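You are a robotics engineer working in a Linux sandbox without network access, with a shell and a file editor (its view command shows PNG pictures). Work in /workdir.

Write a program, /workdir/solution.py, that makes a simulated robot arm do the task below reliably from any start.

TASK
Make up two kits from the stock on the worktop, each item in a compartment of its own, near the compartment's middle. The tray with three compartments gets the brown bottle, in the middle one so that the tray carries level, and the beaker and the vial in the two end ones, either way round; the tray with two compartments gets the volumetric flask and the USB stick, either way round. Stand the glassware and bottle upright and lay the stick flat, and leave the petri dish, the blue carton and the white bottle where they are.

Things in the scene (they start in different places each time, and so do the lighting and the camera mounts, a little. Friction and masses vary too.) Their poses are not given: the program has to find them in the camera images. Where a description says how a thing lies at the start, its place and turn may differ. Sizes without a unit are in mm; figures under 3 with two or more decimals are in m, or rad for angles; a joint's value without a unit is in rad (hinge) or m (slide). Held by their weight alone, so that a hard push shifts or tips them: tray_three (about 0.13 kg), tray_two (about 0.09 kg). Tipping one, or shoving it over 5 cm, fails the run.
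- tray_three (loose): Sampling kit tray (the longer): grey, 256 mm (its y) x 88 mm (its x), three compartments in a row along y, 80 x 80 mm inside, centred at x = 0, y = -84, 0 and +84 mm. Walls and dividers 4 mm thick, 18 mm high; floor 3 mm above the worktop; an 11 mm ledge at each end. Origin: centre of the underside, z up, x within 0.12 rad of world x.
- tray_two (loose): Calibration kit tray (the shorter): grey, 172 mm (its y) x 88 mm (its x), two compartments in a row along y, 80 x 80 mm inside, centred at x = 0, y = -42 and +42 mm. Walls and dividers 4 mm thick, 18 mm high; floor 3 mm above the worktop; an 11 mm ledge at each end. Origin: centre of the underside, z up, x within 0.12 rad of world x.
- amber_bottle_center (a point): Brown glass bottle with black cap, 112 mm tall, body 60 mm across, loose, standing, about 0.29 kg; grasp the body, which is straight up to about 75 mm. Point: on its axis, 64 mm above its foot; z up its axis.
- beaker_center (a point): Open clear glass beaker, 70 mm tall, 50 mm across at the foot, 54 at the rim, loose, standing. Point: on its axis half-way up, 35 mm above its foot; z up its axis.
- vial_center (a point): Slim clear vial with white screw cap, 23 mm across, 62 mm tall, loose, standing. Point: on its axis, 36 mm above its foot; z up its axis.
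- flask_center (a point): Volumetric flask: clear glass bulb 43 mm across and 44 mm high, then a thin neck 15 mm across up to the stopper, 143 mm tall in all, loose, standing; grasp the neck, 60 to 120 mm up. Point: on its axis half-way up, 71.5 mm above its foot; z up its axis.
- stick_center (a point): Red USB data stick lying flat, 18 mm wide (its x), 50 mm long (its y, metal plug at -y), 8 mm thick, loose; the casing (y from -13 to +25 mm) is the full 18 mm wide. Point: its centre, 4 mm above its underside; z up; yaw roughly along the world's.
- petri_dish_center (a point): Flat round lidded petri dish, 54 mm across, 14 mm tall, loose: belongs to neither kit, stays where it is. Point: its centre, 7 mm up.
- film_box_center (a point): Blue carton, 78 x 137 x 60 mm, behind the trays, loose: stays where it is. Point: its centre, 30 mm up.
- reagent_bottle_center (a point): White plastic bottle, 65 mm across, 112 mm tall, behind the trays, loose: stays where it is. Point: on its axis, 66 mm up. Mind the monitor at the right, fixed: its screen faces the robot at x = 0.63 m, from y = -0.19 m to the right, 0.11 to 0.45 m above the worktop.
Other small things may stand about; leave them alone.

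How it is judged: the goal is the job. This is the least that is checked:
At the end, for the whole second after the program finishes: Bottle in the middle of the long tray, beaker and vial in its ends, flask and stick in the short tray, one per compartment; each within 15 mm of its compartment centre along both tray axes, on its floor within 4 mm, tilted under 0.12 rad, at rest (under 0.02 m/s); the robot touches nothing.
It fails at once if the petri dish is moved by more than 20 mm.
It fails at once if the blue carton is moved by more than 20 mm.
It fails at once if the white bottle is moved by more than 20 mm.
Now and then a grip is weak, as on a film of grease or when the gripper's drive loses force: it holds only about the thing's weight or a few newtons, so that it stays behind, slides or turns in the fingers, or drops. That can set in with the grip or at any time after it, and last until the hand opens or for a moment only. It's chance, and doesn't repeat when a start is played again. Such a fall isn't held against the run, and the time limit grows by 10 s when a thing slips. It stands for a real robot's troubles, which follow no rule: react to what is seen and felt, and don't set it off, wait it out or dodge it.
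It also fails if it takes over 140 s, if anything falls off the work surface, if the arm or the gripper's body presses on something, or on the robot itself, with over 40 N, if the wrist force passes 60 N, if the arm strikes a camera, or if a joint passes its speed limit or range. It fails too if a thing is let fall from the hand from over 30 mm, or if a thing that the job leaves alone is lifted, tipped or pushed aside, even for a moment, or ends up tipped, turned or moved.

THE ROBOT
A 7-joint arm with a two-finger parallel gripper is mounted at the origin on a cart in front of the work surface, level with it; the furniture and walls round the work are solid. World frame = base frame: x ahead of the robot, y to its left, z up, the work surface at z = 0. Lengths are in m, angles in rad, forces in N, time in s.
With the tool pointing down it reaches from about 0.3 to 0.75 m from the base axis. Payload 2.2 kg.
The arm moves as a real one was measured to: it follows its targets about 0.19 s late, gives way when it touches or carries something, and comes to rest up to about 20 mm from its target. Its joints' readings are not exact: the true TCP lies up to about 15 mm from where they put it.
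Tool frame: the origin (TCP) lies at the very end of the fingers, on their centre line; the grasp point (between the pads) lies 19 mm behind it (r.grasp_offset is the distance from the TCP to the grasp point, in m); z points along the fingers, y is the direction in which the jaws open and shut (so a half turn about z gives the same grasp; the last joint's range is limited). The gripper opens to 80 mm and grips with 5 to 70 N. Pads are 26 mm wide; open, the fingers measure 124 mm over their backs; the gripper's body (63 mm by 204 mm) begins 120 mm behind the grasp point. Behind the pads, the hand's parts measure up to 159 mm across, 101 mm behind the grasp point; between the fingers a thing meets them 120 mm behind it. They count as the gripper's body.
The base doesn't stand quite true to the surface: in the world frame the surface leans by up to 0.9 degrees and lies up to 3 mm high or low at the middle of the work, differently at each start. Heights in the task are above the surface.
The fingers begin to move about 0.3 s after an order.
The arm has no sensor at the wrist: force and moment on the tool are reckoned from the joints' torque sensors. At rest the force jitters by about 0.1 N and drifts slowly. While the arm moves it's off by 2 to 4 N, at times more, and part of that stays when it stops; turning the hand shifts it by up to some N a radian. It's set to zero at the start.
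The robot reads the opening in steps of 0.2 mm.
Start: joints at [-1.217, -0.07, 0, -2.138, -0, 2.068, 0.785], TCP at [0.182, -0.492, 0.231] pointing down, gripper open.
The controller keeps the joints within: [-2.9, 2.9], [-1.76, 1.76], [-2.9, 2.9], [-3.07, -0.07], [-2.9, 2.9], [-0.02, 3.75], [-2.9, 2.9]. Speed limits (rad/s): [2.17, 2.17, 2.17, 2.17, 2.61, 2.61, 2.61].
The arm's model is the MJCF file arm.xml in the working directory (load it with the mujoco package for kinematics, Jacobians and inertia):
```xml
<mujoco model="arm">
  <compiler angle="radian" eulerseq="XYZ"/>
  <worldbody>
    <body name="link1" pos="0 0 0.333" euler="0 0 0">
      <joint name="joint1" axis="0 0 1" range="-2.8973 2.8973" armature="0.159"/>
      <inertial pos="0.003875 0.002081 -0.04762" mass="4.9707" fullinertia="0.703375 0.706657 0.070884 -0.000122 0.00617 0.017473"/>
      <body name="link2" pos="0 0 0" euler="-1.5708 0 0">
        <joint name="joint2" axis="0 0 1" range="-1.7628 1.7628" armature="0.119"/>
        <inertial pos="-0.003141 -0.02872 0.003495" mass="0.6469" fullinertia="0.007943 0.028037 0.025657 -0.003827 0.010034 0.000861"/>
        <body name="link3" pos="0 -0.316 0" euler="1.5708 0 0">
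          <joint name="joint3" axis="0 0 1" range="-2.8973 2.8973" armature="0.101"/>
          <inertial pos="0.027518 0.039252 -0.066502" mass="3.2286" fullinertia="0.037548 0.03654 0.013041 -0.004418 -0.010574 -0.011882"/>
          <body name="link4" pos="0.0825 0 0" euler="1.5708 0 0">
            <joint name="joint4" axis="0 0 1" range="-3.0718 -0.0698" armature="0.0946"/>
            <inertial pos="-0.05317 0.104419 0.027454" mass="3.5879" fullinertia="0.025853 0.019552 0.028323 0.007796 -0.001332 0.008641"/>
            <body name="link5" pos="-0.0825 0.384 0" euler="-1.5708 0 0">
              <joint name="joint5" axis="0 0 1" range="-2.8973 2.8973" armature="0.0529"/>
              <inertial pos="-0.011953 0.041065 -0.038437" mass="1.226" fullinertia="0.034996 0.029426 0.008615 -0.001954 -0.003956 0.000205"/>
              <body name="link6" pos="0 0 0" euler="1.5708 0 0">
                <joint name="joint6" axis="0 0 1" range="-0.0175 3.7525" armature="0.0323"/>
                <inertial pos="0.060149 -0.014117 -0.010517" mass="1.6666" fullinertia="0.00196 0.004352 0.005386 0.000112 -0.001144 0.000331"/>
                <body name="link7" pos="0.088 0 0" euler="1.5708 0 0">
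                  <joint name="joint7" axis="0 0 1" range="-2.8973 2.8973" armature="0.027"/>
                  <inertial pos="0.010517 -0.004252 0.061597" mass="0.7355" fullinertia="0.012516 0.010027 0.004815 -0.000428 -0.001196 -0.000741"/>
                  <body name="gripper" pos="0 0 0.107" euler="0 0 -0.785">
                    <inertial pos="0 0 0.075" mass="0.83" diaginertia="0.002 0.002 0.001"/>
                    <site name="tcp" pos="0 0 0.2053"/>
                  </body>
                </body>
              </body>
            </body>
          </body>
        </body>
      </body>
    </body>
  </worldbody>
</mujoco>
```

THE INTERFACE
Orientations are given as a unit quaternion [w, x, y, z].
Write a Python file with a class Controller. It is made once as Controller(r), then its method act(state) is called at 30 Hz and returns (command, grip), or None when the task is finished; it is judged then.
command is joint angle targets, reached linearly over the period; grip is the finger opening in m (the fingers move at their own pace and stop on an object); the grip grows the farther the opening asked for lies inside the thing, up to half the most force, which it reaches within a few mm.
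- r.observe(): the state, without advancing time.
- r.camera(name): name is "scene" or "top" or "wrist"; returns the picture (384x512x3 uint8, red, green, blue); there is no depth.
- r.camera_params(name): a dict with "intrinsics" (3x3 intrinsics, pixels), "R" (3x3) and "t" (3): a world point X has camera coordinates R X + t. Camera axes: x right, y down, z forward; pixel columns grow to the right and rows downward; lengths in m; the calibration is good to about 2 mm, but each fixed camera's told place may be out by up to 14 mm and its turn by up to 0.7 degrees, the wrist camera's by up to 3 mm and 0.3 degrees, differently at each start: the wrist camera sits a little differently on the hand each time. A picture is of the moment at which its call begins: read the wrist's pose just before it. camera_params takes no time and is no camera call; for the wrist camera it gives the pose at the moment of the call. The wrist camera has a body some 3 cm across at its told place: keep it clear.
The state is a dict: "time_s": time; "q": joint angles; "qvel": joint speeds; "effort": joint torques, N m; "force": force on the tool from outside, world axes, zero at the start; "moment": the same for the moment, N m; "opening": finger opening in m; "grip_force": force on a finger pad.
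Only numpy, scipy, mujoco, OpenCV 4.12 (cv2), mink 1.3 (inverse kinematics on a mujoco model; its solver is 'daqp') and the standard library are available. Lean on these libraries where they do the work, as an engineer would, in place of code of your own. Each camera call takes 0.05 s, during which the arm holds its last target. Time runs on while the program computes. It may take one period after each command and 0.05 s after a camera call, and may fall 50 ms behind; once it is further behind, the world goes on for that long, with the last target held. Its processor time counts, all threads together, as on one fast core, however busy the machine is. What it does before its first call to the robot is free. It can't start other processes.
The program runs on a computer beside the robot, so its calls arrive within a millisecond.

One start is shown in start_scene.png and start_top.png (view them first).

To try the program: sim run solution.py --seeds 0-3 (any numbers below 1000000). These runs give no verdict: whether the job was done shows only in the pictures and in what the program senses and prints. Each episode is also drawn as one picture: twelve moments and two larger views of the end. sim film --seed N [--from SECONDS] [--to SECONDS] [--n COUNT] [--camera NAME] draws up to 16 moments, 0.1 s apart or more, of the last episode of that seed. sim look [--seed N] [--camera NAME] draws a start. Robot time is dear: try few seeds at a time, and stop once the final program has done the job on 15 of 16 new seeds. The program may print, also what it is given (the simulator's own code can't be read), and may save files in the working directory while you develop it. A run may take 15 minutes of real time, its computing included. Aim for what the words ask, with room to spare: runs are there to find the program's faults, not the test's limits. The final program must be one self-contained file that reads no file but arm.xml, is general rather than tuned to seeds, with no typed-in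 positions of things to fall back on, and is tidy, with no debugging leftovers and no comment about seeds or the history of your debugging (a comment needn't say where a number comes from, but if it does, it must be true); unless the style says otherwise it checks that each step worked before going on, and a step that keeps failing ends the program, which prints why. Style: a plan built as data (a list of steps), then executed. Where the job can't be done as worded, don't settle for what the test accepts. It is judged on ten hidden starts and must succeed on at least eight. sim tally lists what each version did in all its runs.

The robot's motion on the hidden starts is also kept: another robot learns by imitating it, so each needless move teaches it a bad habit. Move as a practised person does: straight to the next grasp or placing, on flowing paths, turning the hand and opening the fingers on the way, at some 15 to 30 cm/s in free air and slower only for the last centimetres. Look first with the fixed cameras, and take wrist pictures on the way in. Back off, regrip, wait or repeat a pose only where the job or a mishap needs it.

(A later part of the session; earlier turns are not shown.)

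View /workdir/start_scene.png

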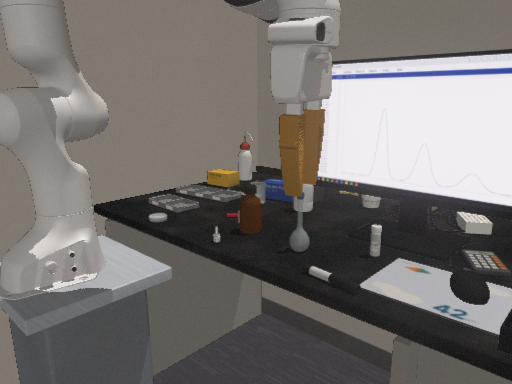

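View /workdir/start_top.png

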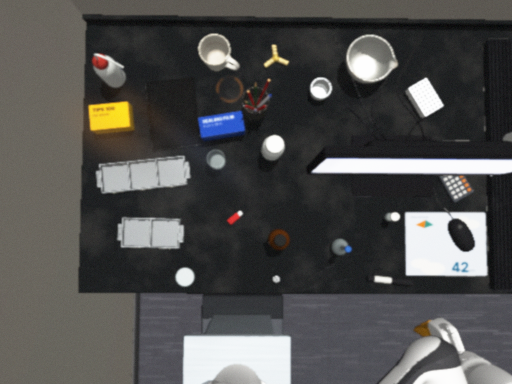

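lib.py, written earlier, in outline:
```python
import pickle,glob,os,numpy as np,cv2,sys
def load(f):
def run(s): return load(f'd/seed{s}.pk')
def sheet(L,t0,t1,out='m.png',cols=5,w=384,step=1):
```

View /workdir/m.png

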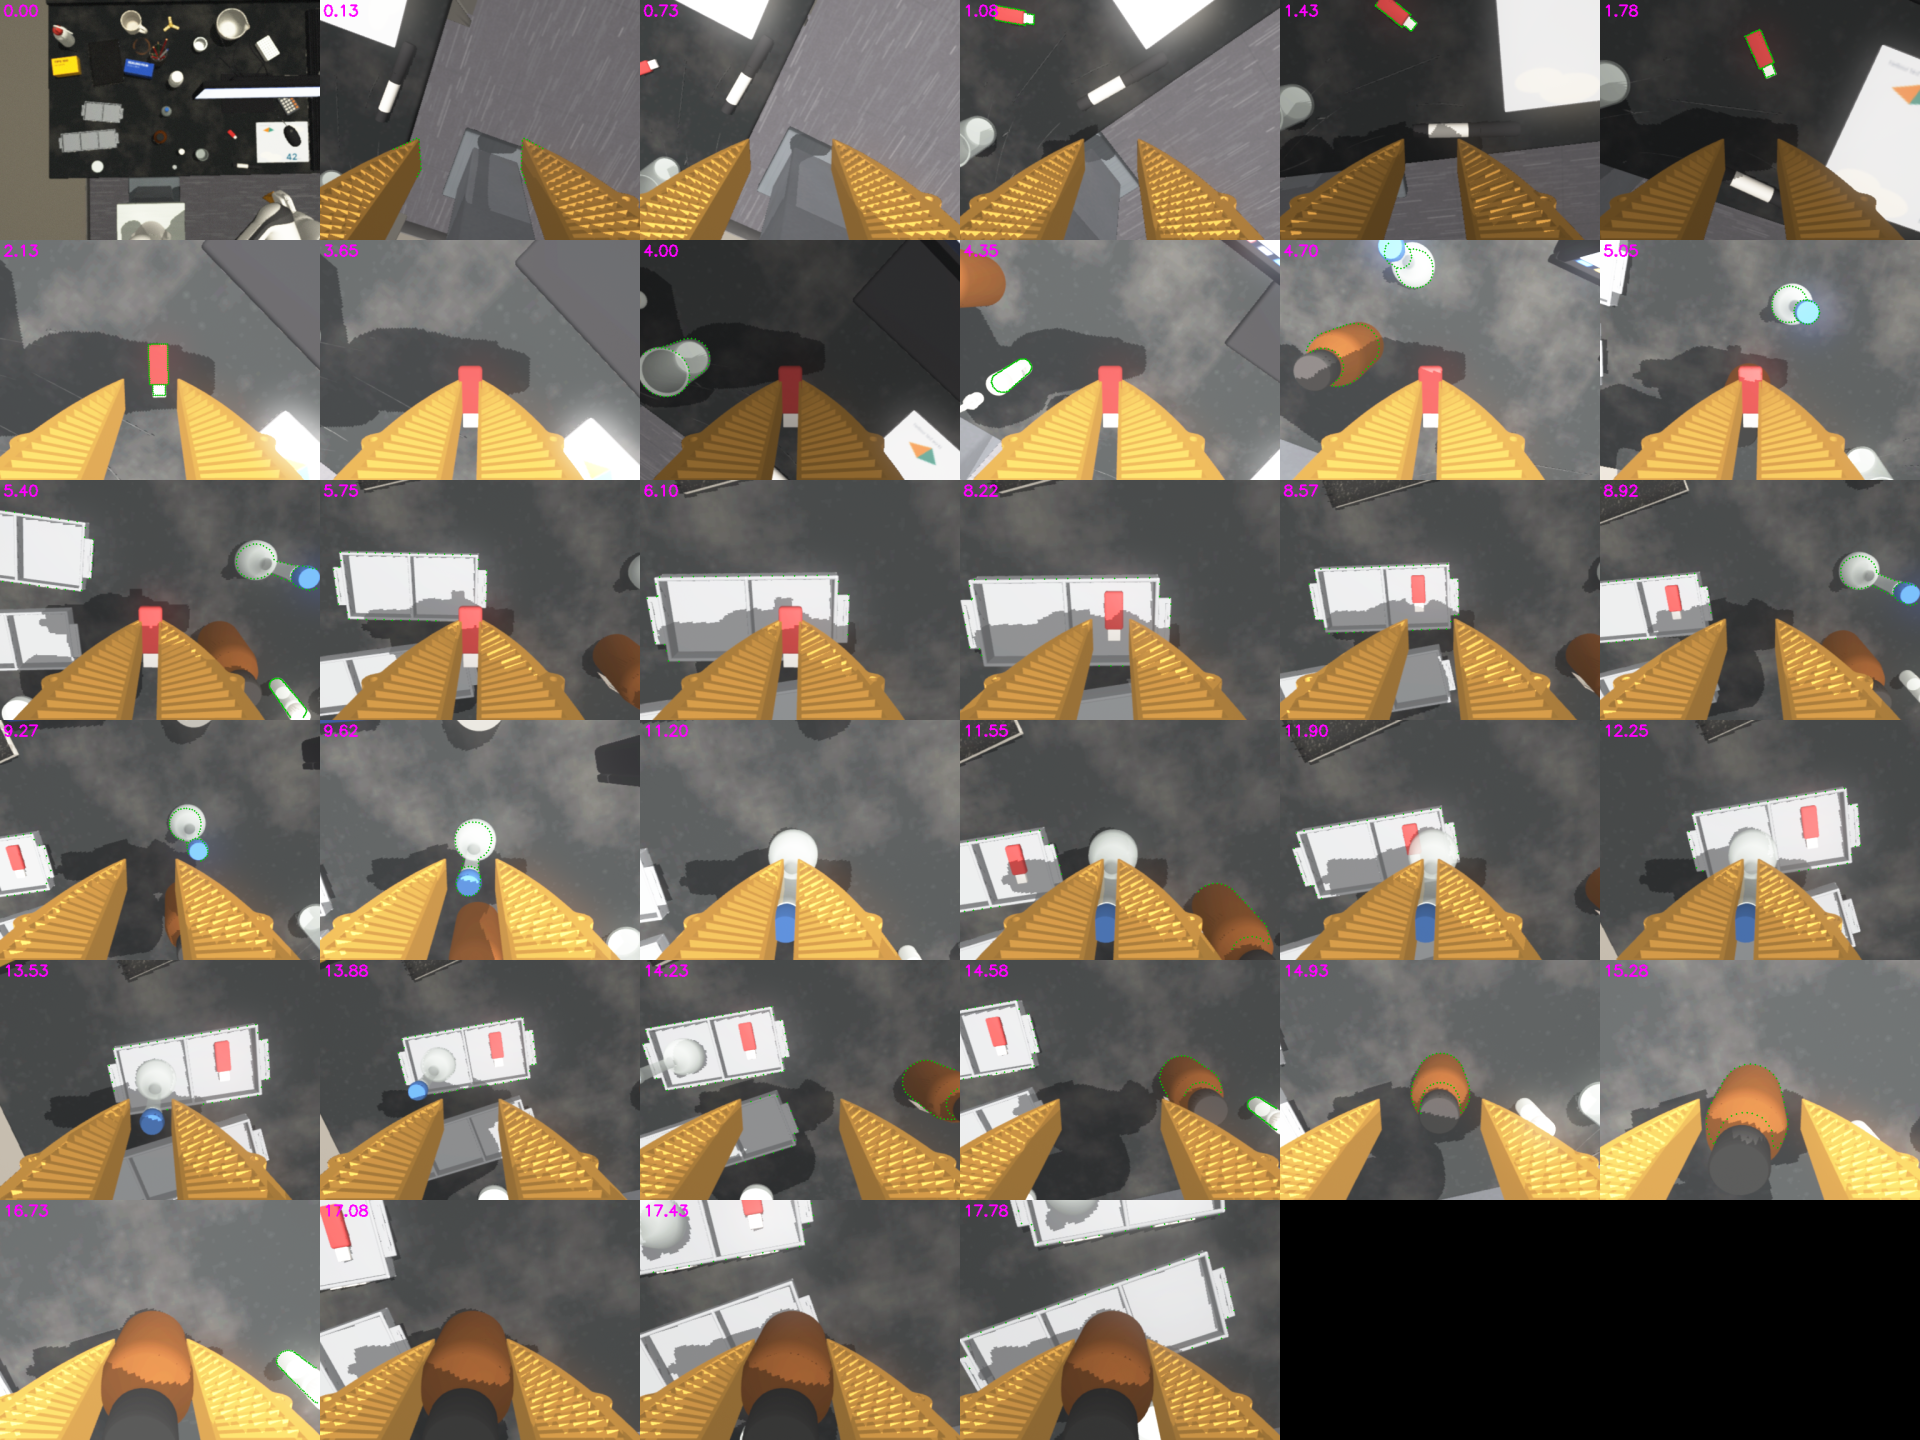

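```bash
cd /workdir; sed -i 's/t-.19/t-.14/' lib.py; python -c "
from lib import *
L=run(1)
for a,b in((6.6,7.5),(12.2,13.),(17.7,18.5),(24.6,25.3),(30.95,31.7)): trace(L,a,b,1);print()
ims=[]
for t in (2.13,9.62,5.40,14.93,15.28,4.70,21.13,27.28,4.35,23.55,25.88,26.23,29.88,32.27,32.62,33.3):
  i=np.argmin([abs(p[1]['time_s']-t) for p in L['pics']]); im=L['pics'][i][3][:,:,::-1].copy()
  for j,px in L['draw']:
    if j==i:
      for u in px: im[int(u[1]+.5),int(u[0]+.5)]=(0,0,255)
  ims.append(im)
cv2.imwrite('m.png',np.vstack([np.hstack(ims[i:i+4]) for i in range(0,16,4)]))
" | cut -c1-108
```

View /workdir/m.png

```text
6.62 [598.3 171.6  17. ] err [ 0.6 -0.2  0.9] [ 1. -0.  2.] F [2.7 5.2 0.4] op 13.4 gf 27.4 trim [  0  -2  -
6.65 [598.3 171.6  16.1] err [ 0.7 -0.2  1.1] [ 1. -1.  2.] F [3.2 6.4 1.4] op 13.4 gf 27.4 trim [  0  -2  -
6.68 [598.3 171.7  15.3] err [ 0.7 -0.2  1.2] [ 1. -1.  2.] F [1.5 5.3 1.1] op 13.4 gf 27.4 trim [  0  -2  -
6.72 [598.3 171.6  14.3] err [ 0.7 -0.2  1.2] [ 1. -1.  2.] F [1.6 4.8 0.3] op 13.4 gf 27.4 trim [  0  -2  -
6.75 [598.2 171.6  13.3] err [ 0.6 -0.2  1.2] [ 1. -1.  2.] F [1.8 4.2 0.3] op 13.4 gf 27.4 trim [  0  -2  -
6.78 [598.2 171.6  12.2] err [ 0.6 -0.2  1.1] [ 1. -1.  2.] F [2.6 5.4 1. ] op 13.4 gf 27.4 trim [  1  -2  -
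6.82 [598.2 171.6  11.1] err [ 0.5 -0.3  1. ] [ 1. -0.  2.] F [2.7 6.8 0.1] op 13.4 gf 27.4 trim [  1  -2  -
6.85 [598.1 171.6   9.9] err [ 0.5 -0.3  0.8] [ 1. -0.  2.] F [ 1.9  6.5 -0.3] op 13.4 gf 27.4 trim [  1  -2
6.88 [598.  171.6   8.7] err [ 0.4 -0.3  0.6] [ 1. -0.  2.] F [2.5 5.3 0.5] op 13.4 gf 27.4 trim [  1  -2  -
6.92 [598.  171.6   7.6] err [ 0.4 -0.3  0.5] [ 0. -0.  2.] F [2.5 5.1 2.1] op 13.6 gf 27.4 trim [  1  -1  -
6.95 [598.1 171.6   7. ] err [ 0.5 -0.3  0.9] [ 1. -0.  2.] F [2.6 5.6 3.8] op 13.9 gf 27.4 trim [  1  -1  -
6.98 [598.1 171.6   6.6] err [ 0.5 -0.3  1.2] [ 1. -1.  2.] F [3.7 5.3 3.8] op 14.1 gf 27.4 trim [  1  -1  -
7.02 [598.1 171.6   6.6] err [ 0.5 -0.3  1.6] [ 1. -1.  2.] F [3.9 4.9 4. ] op 14.1 gf 27.4 trim [  1  -1  -
7.05 [598.1 171.6   6.6] err [ 0.5 -0.3  2.1] [ 1. -1.  2.] F [4.1 4.9 3.5] op 14.1 gf 27.4 trim [  1  -1  -
7.08 [598.1 171.6   6.5] err [ 0.5 -0.3  2.6] [ 1. -1.  2.] F [3.7 4.7 4. ] op 14.1 gf 27.4 trim [  1   0  -
7.12 [598.1 171.6   6.5] err [ 0.5 -0.3  3. ] [ 1. -1.  2.] F [3.2 4.8 4.4] op 14.1 gf 27.4 trim [  1   0  -
7.15 [598.1 171.6   6.4] err [ 0.5 -0.3  3.4] [ 1. -1.  2.] F [3.1 4.6 4.3] op 14.1 gf 27.4 trim [  1   1  -
7.18 [598.2 171.6   6.2] err [ 0.6 -0.3  3.7] [ 1. -1.  2.] F [2.1 4.7 4.1] op 14.1 gf 27.6 trim [  1   2  -
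7.22 [598.2 171.7   5.9] err [ 0.6 -0.2  4. ] [ 1. -1.  2.] F [2.2 4.2 5.5] op 14.3 gf 27.8 trim [  2   2  -
7.25 [598.4 171.7   5.7] err [ 0.8 -0.2  4.3] [ 1. -2.  2.] F [1.  4.4 5.6] op 14.3 gf 27.7 trim [  2   3  -
7.28 [598.6 171.7   5.7] err [ 1.  -0.1  4.8] [ 1. -2.  2.] F [1.3 4.3 4.9] op 14.3 gf 27.4 trim [  2   4  -
7.32 [598.6 171.7   5.8] err [ 1.  -0.2  5. ] [ 1. -2.  2.] F [1.4 4.4 4.8] op 14.3 gf 27.4 trim [  2   5  -
7.35 [598.6 171.8   5.8] err [ 1.  -0.1  5. ] [ 1. -2.  2.] F [1.4 4.3 4.7] op 14.3 gf 27.4 trim [  2   5  -
7.38 [598.6 171.8   5.8] err [ 1.  -0.1  5. ] [ 1. -2.  2.] F [1.4 4.3 4.9] op 14.3 gf 27.4 trim [  2   5  -
7.42 [598.6 171.8   5.7] err [ 1.  -0.1  5. ] [ 1. -2.  2.] F [1.2 4.3 5.1] op 14.3 gf 27.4 trim [  2   5  -
7.45 [598.7 171.8   6. ] err [ 1.1 -0.1  5.2] [ 1. -3.  2.] F [1.  4.7 2.6] op 14.3 gf 27.2 trim [  2   5  -
7.48 [598.8 171.8   6.6] err [ 1.2 -0.1  5.8] [ 1. -3.  2.] F [1.3 5.3 1.2] op 14.3 gf 26.6 trim [  2   5  -

12.22 [600.3 230.2 114. ] err [ 0.1 -1.6  0.1] [-0. -0. -0.] F [ 1.3  6.7 -0.1] op 11.3 gf 35.0 trim [ 1 -2 
12.30 [600.6 246.1 108. ] err [-0.1 -1.6  0.3] [-0.  0. -1.] F [3.4 5.  2.3] op 11.3 gf 35.0 trim [ 1 -1  0 
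12.33 [600.5 250.2 104.6] err [-0.3 -1.4  0.4] [-0.  0. -0.] F [3.4 5.5 0.6] op 11.3 gf 35.0 trim [ 2 -1  0 
12.37 [600.3 252.9 100.9] err [-0.6 -0.9  0.6] [-0.  1. -0.] F [ 1.   6.2 -1. ] op 11.3 gf 35.0 trim [ 2 -1 
12.40 [600.  254.4  97.1] err [-1.  -0.1  0.8] [-1.  2. -0.] F [2.1 4.6 0.1] op 11.3 gf 35.0 trim [ 2 -1  0 
12.43 [599.9 255.3  93.6] err [-1.1  0.3  0.8] [-1.  2.  0.] F [-0.1  2.8  2.2] op 11.3 gf 35.0 trim [ 2  0 
12.47 [600.  255.8  90.5] err [-1.   0.8  0.9] [-1.  2.  1.] F [2.6 5.6 0.5] op 11.3 gf 35.0 trim [ 1  0  0 
12.50 [600.4 256.1  87.8] err [-1.   1.   0.7] [-1.  2.  1.] F [1.4 5.  1. ] op 11.3 gf 35.0 trim [ 1  0  0 
12.53 [600.7 256.3  85.3] err [-0.9  1.   0.5] [-1.  2.  1.] F [2.5 4.5 0. ] op 11.3 gf 35.0 trim [ 1  0  0 
12.57 [601.  256.4  83.1] err [-0.8  1.   0.3] [-1.  1.  1.] F [1.7 5.8 0.7] op 11.3 gf 35.0 trim [ 1  0  0 
12.60 [601.3 256.5  81.2] err [-0.7  1.   0.1] [-1.  1.  1.] F [1.1 5.2 0.2] op 11.3 gf 35.0 trim [ 1  0  0 
12.63 [601.5 256.6  79.5] err [-0.6  1.1 -0.1] [-0.  1.  1.] F [1.4 5.2 1.2] op 11.3 gf 35.0 trim [ 0  0  0 
12.67 [601.7 256.7  78.8] err [-0.4  1.2  0.6] [-0.  1.  1.] F [0.8 5.4 8.3] op 11.3 gf 35.0 trim [ 0  0  0 
12.70 [602.3 256.9  78.9] err [0.1 1.4 2. ] [ 0. -1.  1.] F [0.8 4.9 3.7] op 11.3 gf 35.0 trim [ 0  0  0 -2 
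12.73 [602.5 257.   78.9] err [0.4 1.5 3. ] [ 1. -2.  1.] F [0.7 4.2 3.9] op 11.3 gf 35.0 trim [ 0  0  0 -2 
12.77 [602.7 257.1  79.2] err [0.5 1.5 4.4] [ 1. -3.  1.] F [ 0.1  4.6 -0.4] op 11.3 gf 35.0 trim [ 0  0  0 
12.80 [602.8 257.1  79.9] err [0.6 1.5 6.1] [ 1. -3.  1.] F [ 1.   4.3 -2.1] op 11.3 gf 35.0 trim [ 0  0  0 
12.83 [602.7 257.1  80.7] err [0.5 1.5 3. ] [ 1. -3.  1.] F [4.4 3.3 0.6] op 11.3 gf 35.0 trim [ 0  0  0 -2 
12.87 [602.7 257.1  81.2] err [0.5 1.5 2.4] [ 1. -3.  1.] F [2.9 5.1 0.8] op 11.3 gf 35.0 trim [ 0  0  0 -2 
12.90 [602.6 257.   81. ] err [0.3 1.4 2.2] [ 1. -2.  1.] F [ 3.9  4.7 -1.8] op 11.3 gf 35.0 trim [ 0  0  0 
12.93 [602.4 256.9  80.6] err [0.2 1.4 1.9] [ 1. -2.  1.] F [ 3.3  4.8 -1.3] op 11.3 gf 35.0 trim [ 0  0  0 
12.97 [602.3 257.   80.4] err [0.1 1.4 1.7] [ 1. -2.  1.] F [ 3.   4.5 -1.1] op 11.3 gf 35.0 trim [ 0  0  0 
13.00 [602.3 256.9  80.4] err [0.1 1.4 1.6] [ 1. -2.  1.] F [ 3.3  3.2 -0.8] op 12.6 gf 12.0 trim [ 0  0  0 

17.72 [464.8 248.6  78.2] err [ 0.3 -1.   0.7] [ 1. -1. -0.] F [ 3.4  6.8 -1.9] op 56.3 gf 35.0 trim [ 2 -4 
17.75 [464.4 256.2  76.3] err [ 0.1 -1.1  0.6] [ 1. -0. -0.] F [ 2.3  6.9 -2.6] op 56.3 gf 35.0 trim [ 3 -3 
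17.83 [463.4 270.4  69.2] err [-0.4 -0.8  0.6] [ 0.  0. -0.] F [ 2.9  7.2 -0.8] op 56.3 gf 35.0 trim [ 3 -3 
17.87 [463.2 273.8  65.6] err [-0.5 -0.4  0.8] [ 0.  0. -0.] F [ 2.7  5.6 -2.7] op 56.3 gf 35.0 trim [ 3 -2 
17.90 [462.8 275.9  61.8] err [-0.8  0.2  0.9] [0. 0. 0.] F [ 1.7  4.8 -2.3] op 56.3 gf 35.0 trim [ 3 -2  0 
17.93 [462.5 276.8  58. ] err [-1.2  0.9  0.9] [-0.  1.  0.] F [-0.4  6.2 -2.2] op 56.3 gf 35.0 trim [ 3 -2 
17.97 [462.2 277.4  54.6] err [-1.5  1.3  0.7] [-1.  2.  1.] F [ 2.1  4.4 -4.6] op 56.3 gf 35.0 trim [ 2 -1 
18.00 [462.  277.9  51.4] err [-1.7  1.9  0.5] [-1.  2.  1.] F [ 3.   3.3 -2.7] op 56.3 gf 35.0 trim [ 2 -1 
18.03 [461.8 278.6  48.4] err [-1.7  1.3  0.2] [-1.  2.  1.] F [ 2.3  5.9 -3.9] op 56.3 gf 35.0 trim [  2  -
18.07 [461.6 279.3  45.8] err [-1.7  0.8 -0.1] [-1.  2.  1.] F [ 2.   5.  -3.1] op 56.3 gf 35.0 trim [  1  -
18.10 [461.5 279.8  43.5] err [-1.7  0.5 -0.4] [-1.  2.  1.] F [ 3.6  3.6 -3.2] op 56.3 gf 35.0 trim [  1  -
18.13 [461.6 280.   41.6] err [-1.6  0.1 -0.6] [-1.  2.  1.] F [ 3.1  3.8 -3.4] op 56.3 gf 35.0 trim [  1  -
18.17 [461.7 280.1  40.3] err [-1.4 -0.2 -0.3] [-1.  2.  1.] F [-3.5  0.3 18.3] op 56.3 gf 35.0 trim [  1  -
18.20 [462.4 280.5  40.8] err [-0.7  0.   1.5] [0. 0. 1.] F [ 3.4  2.2 -0.7] op 56.3 gf 35.0 trim [  1  -1  
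18.23 [463.  280.9  40.8] err [-0.1  0.2  2.7] [ 1. -1.  1.] F [ 1.5  2.3 -1.4] op 56.3 gf 35.0 trim [  1  -
18.27 [463.1 280.9  40.7] err [0.1 0.2 3.7] [ 2. -2.  1.] F [ 1.7  2.9 -1.6] op 56.3 gf 35.0 trim [  1  -1  
18.30 [463.1 281.   41.2] err [0.1 0.1 5.2] [ 2. -2.  1.] F [ 3.2  2.7 -3.5] op 56.3 gf 35.0 trim [  1  -1  
18.33 [462.8 280.8  41.6] err [-0.2 -0.   2.2] [ 1. -1.  1.] F [ 1.1  2.9 -0.8] op 56.3 gf 35.0 trim [  1  -
18.37 [462.6 280.7  41.5] err [-0.4 -0.2  1.2] [ 1. -0.  1.] F [ 1.2  3.9 -1.8] op 56.3 gf 35.0 trim [  1  -
18.40 [462.2 280.4  40.9] err [-0.8 -0.5  0.6] [-0.  1.  0.] F [ 1.7  3.7 -2.5] op 56.3 gf 35.0 trim [  1  -
18.43 [462.  280.3  40.5] err [-1.  -0.5  0.2] [-0.  2.  0.] F [-0.3  3.8  2.8] op 56.3 gf 35.0 trim [  1  -
18.47 [462.  280.4  40.6] err [-1.  -0.5  0.3] [-0.  1.  1.] F [0.5 3.5 1.3] op 56.3 gf 35.0 trim [  1  -1  
18.50 [462.  280.4  40.6] err [-1.  -0.5  0.3] [-0.  1.  0.] F [-0.3  4.4  0.7] op 57.6 gf 11.6 trim [  1  -

24.65 [469.4 194.5  66.4] err [-0.4 -0.3  1.5] [ 1. -0. -1.] F [ 1.3  3.4 -0.4] op 49.1 gf 34.9 trim [ 3 -2 
24.68 [469.5 196.3  61.3] err [-0.6  0.2  1.2] [ 1. -0. -1.] F [ 1.7  3.1 -0.3] op 49.1 gf 34.9 trim [ 3 -2 
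24.72 [469.4 197.3  56.6] err [-0.8  0.8  0.8] [ 1.  0. -0.] F [-0.1  2.5 -0.2] op 49.1 gf 34.9 trim [ 3 -2 
24.75 [469.2 197.9  52.5] err [-1.1  1.2  0.4] [1. 1. 0.] F [ 2.6  3.5 -1.4] op 49.1 gf 34.9 trim [ 2 -1  0 
24.78 [469.2 198.1  48.8] err [-1.   1.4  0.1] [1. 1. 1.] F [-0.   3.2 -0.6] op 49.1 gf 34.9 trim [ 2 -1  0 
24.82 [469.3 198.2  45.5] err [-0.9  1.4 -0.2] [1. 1. 1.] F [ 1.5  0.4 -1.8] op 49.1 gf 34.9 trim [ 2 -1  0 
24.85 [469.4 198.2  42.7] err [-0.8  1.5 -0.5] [0. 1. 1.] F [1.5 0.  0.6] op 49.1 gf 34.9 trim [ 1 -2  0 -5 
24.88 [469.5 198.2  40.2] err [-0.7  1.5 -0.7] [0. 1. 1.] F [2.4 1.2 0.6] op 49.1 gf 34.9 trim [ 1 -2  0 -5 
24.92 [469.6 198.3  38.1] err [-0.6  1.6 -0.9] [0. 1. 1.] F [ 0.9  3.2 -1.1] op 49.1 gf 34.9 trim [ 1 -2  0 
24.95 [469.7 198.3  36.2] err [-0.5  1.6 -1. ] [1. 1. 1.] F [ 2.3  3.1 -2.4] op 49.1 gf 34.9 trim [ 1 -2  0 
24.98 [469.8 198.3  34.7] err [-0.4  1.6 -1. ] [1. 1. 1.] F [1.4 0.3 0.4] op 49.1 gf 34.9 trim [ 0 -3  0 -5 
25.02 [470.2 198.5  34. ] err [-0.   1.8 -0.4] [1. 0. 1.] F [ 0.4  0.9 11. ] op 49.1 gf 34.8 trim [ 0 -3  0 
25.05 [470.9 198.8  34.3] err [0.7 2.1 1. ] [ 2. -2.  0.] F [0.9 1.1 1.9] op 49.1 gf 34.9 trim [ 0 -3  0 -5 
25.08 [471.2 198.9  34.2] err [1.  2.2 2.2] [ 2. -3.  1.] F [1.3 1.9 3.2] op 49.1 gf 34.9 trim [ 0 -3  0 -5 
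25.12 [471.4 199.   34.4] err [1.2 2.3 3.4] [ 3. -4.  1.] F [2.1 2.1 0. ] op 49.1 gf 34.9 trim [ 0 -3  0 -5 
25.15 [471.5 199.   35.1] err [1.3 2.3 5.1] [ 3. -4.  0.] F [ 1.6  1.7 -0.9] op 49.1 gf 34.9 trim [ 0 -3  0 
25.18 [471.5 199.   36. ] err [1.3 2.3 2.9] [ 3. -4.  0.] F [1.4 1.9 2.1] op 49.1 gf 34.9 trim [ 0 -3  0 -5 
25.22 [471.4 199.   36.5] err [1.2 2.3 2.5] [ 3. -4.  0.] F [0.6 3.3 2.4] op 49.1 gf 34.9 trim [ 0 -3  0 -5 
25.25 [471.3 198.9  36.4] err [1.1 2.2 2.4] [ 3. -4.  0.] F [0.7 3.2 0.2] op 49.1 gf 34.9 trim [ 0 -3  0 -5 
25.28 [471.  198.8  36.1] err [0.8 2.1 2.1] [ 2. -3.  0.] F [1.5 3.1 0. ] op 49.1 gf 34.9 trim [ 0 -3  0 -5 

30.98 [460.5 366.7  90.1] err [-0.8  1.   1.1] [-1.  1.  1.] F [ 2.1  0.4 -0.6] op 18.6 gf 35.0 trim [ 2  0 
31.02 [460.6 366.8  81.5] err [-0.8  1.1  0.6] [-1.  1.  1.] F [ 1.4 -0.8 -1.2] op 18.6 gf 35.0 trim [ 1  0 
31.05 [460.6 366.8  73.7] err [-0.8  1.1 -0.1] [-1.  1.  1.] F [ 0.5  2.7 -2.1] op 18.6 gf 35.0 trim [ 1  0 
31.08 [460.4 366.7  66.9] err [-1.   0.9 -0.8] [-1.  2.  1.] F [ 1.4  1.5 -2. ] op 18.6 gf 35.0 trim [ 1  0 
31.12 [460.4 366.6  60.9] err [-1.1  0.9 -1.3] [-1.  2.  1.] F [0.8 1.4 0.1] op 18.6 gf 35.0 trim [ 1  0  1 
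31.15 [460.2 366.5  55.8] err [-1.3  0.8 -1.6] [-1.  2.  1.] F [ 0.6  3.8 -1.4] op 18.6 gf 35.0 trim [ 1 -1 
31.18 [460.  366.3  51.4] err [-1.2  0.6 -1.8] [-1.  2.  1.] F [ 0.7  2.7 -0.5] op 18.6 gf 35.0 trim [ 0 -1 
31.22 [459.8 366.2  47.8] err [-1.1  0.5 -2. ] [-1.  2.  1.] F [ 1.3  1.  -0.8] op 18.6 gf 35.0 trim [ 0 -1 
31.25 [459.7 366.   44.7] err [-1.   0.4 -1.9] [-1.  1.  1.] F [ 1.5  1.  -0.3] op 18.6 gf 35.0 trim [ 0 -2 
31.33 [460.2 366.4  41. ] err [-0.2  0.7  0.6] [ 1. -1.  1.] F [0.6 0.1 4.2] op 18.6 gf 35.0 trim [ 0 -2  1 
31.37 [460.8 366.9  41.2] err [0.5 1.2 2.9] [ 2. -3.  1.] F [1.3 0.9 4. ] op 18.6 gf 35.0 trim [ 0 -1  1 -5 
31.40 [461.1 367.1  41.2] err [0.8 1.4 4.5] [ 3. -4.  1.] F [1.4 0.5 4.1] op 18.6 gf 35.0 trim [ 0 -1  1 -5 
31.43 [461.3 367.3  41.2] err [1.  1.6 6. ] [ 3. -4.  1.] F [0.5 0.6 5.7] op 18.6 gf 35.0 trim [ 0 -1  1 -5 
31.47 [461.5 367.4  41.1] err [1.2 1.7 7.3] [ 4. -5.  1.] F [0.4 0.1 7.4] op 18.6 gf 35.0 trim [ 0 -1  1 -5 
31.50 [461.7 367.6  41.7] err [1.4 1.9 9.1] [ 4. -5.  1.] F [ 0.7 -0.  -1.4] op 18.6 gf 35.0 trim [ 0 -1  1 
31.53 [461.6 367.5  43.2] err [ 1.3  1.9 11.8] [ 4. -5.  1.] F [ 0.2  0.4 -2.4] op 18.6 gf 35.0 trim [ 0 -1 
31.57 [461.4 367.4  45.2] err [1.1 1.7 6. ] [ 4. -5.  1.] F [-0.5  2.3  2.4] op 18.6 gf 35.0 trim [ 0 -1  1 
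31.60 [461.3 367.3  46.3] err [1.1 1.6 5.1] [ 4. -5.  1.] F [-0.6  2.5  3.1] op 18.6 gf 35.0 trim [ 0 -1  1 
31.63 [461.1 367.1  45.9] err [0.8 1.4 4.7] [ 3. -4.  1.] F [ 1.3  2.2 -0.2] op 18.6 gf 35.0 trim [ 0 -1  1 
31.67 [460.6 366.7  45. ] err [0.3 1.  3.8] [ 2. -3.  1.] F [ 1.4  2.7 -1.8] op 18.6 gf 35.0 trim [ 0 -1  1 
31.70 [460.2 366.4  44.3] err [-0.   0.7  3.1] [ 1. -2.  1.] F [ 0.7  2.7 -1.3] op 18.6 gf 35.0 trim [ 0 -1
```

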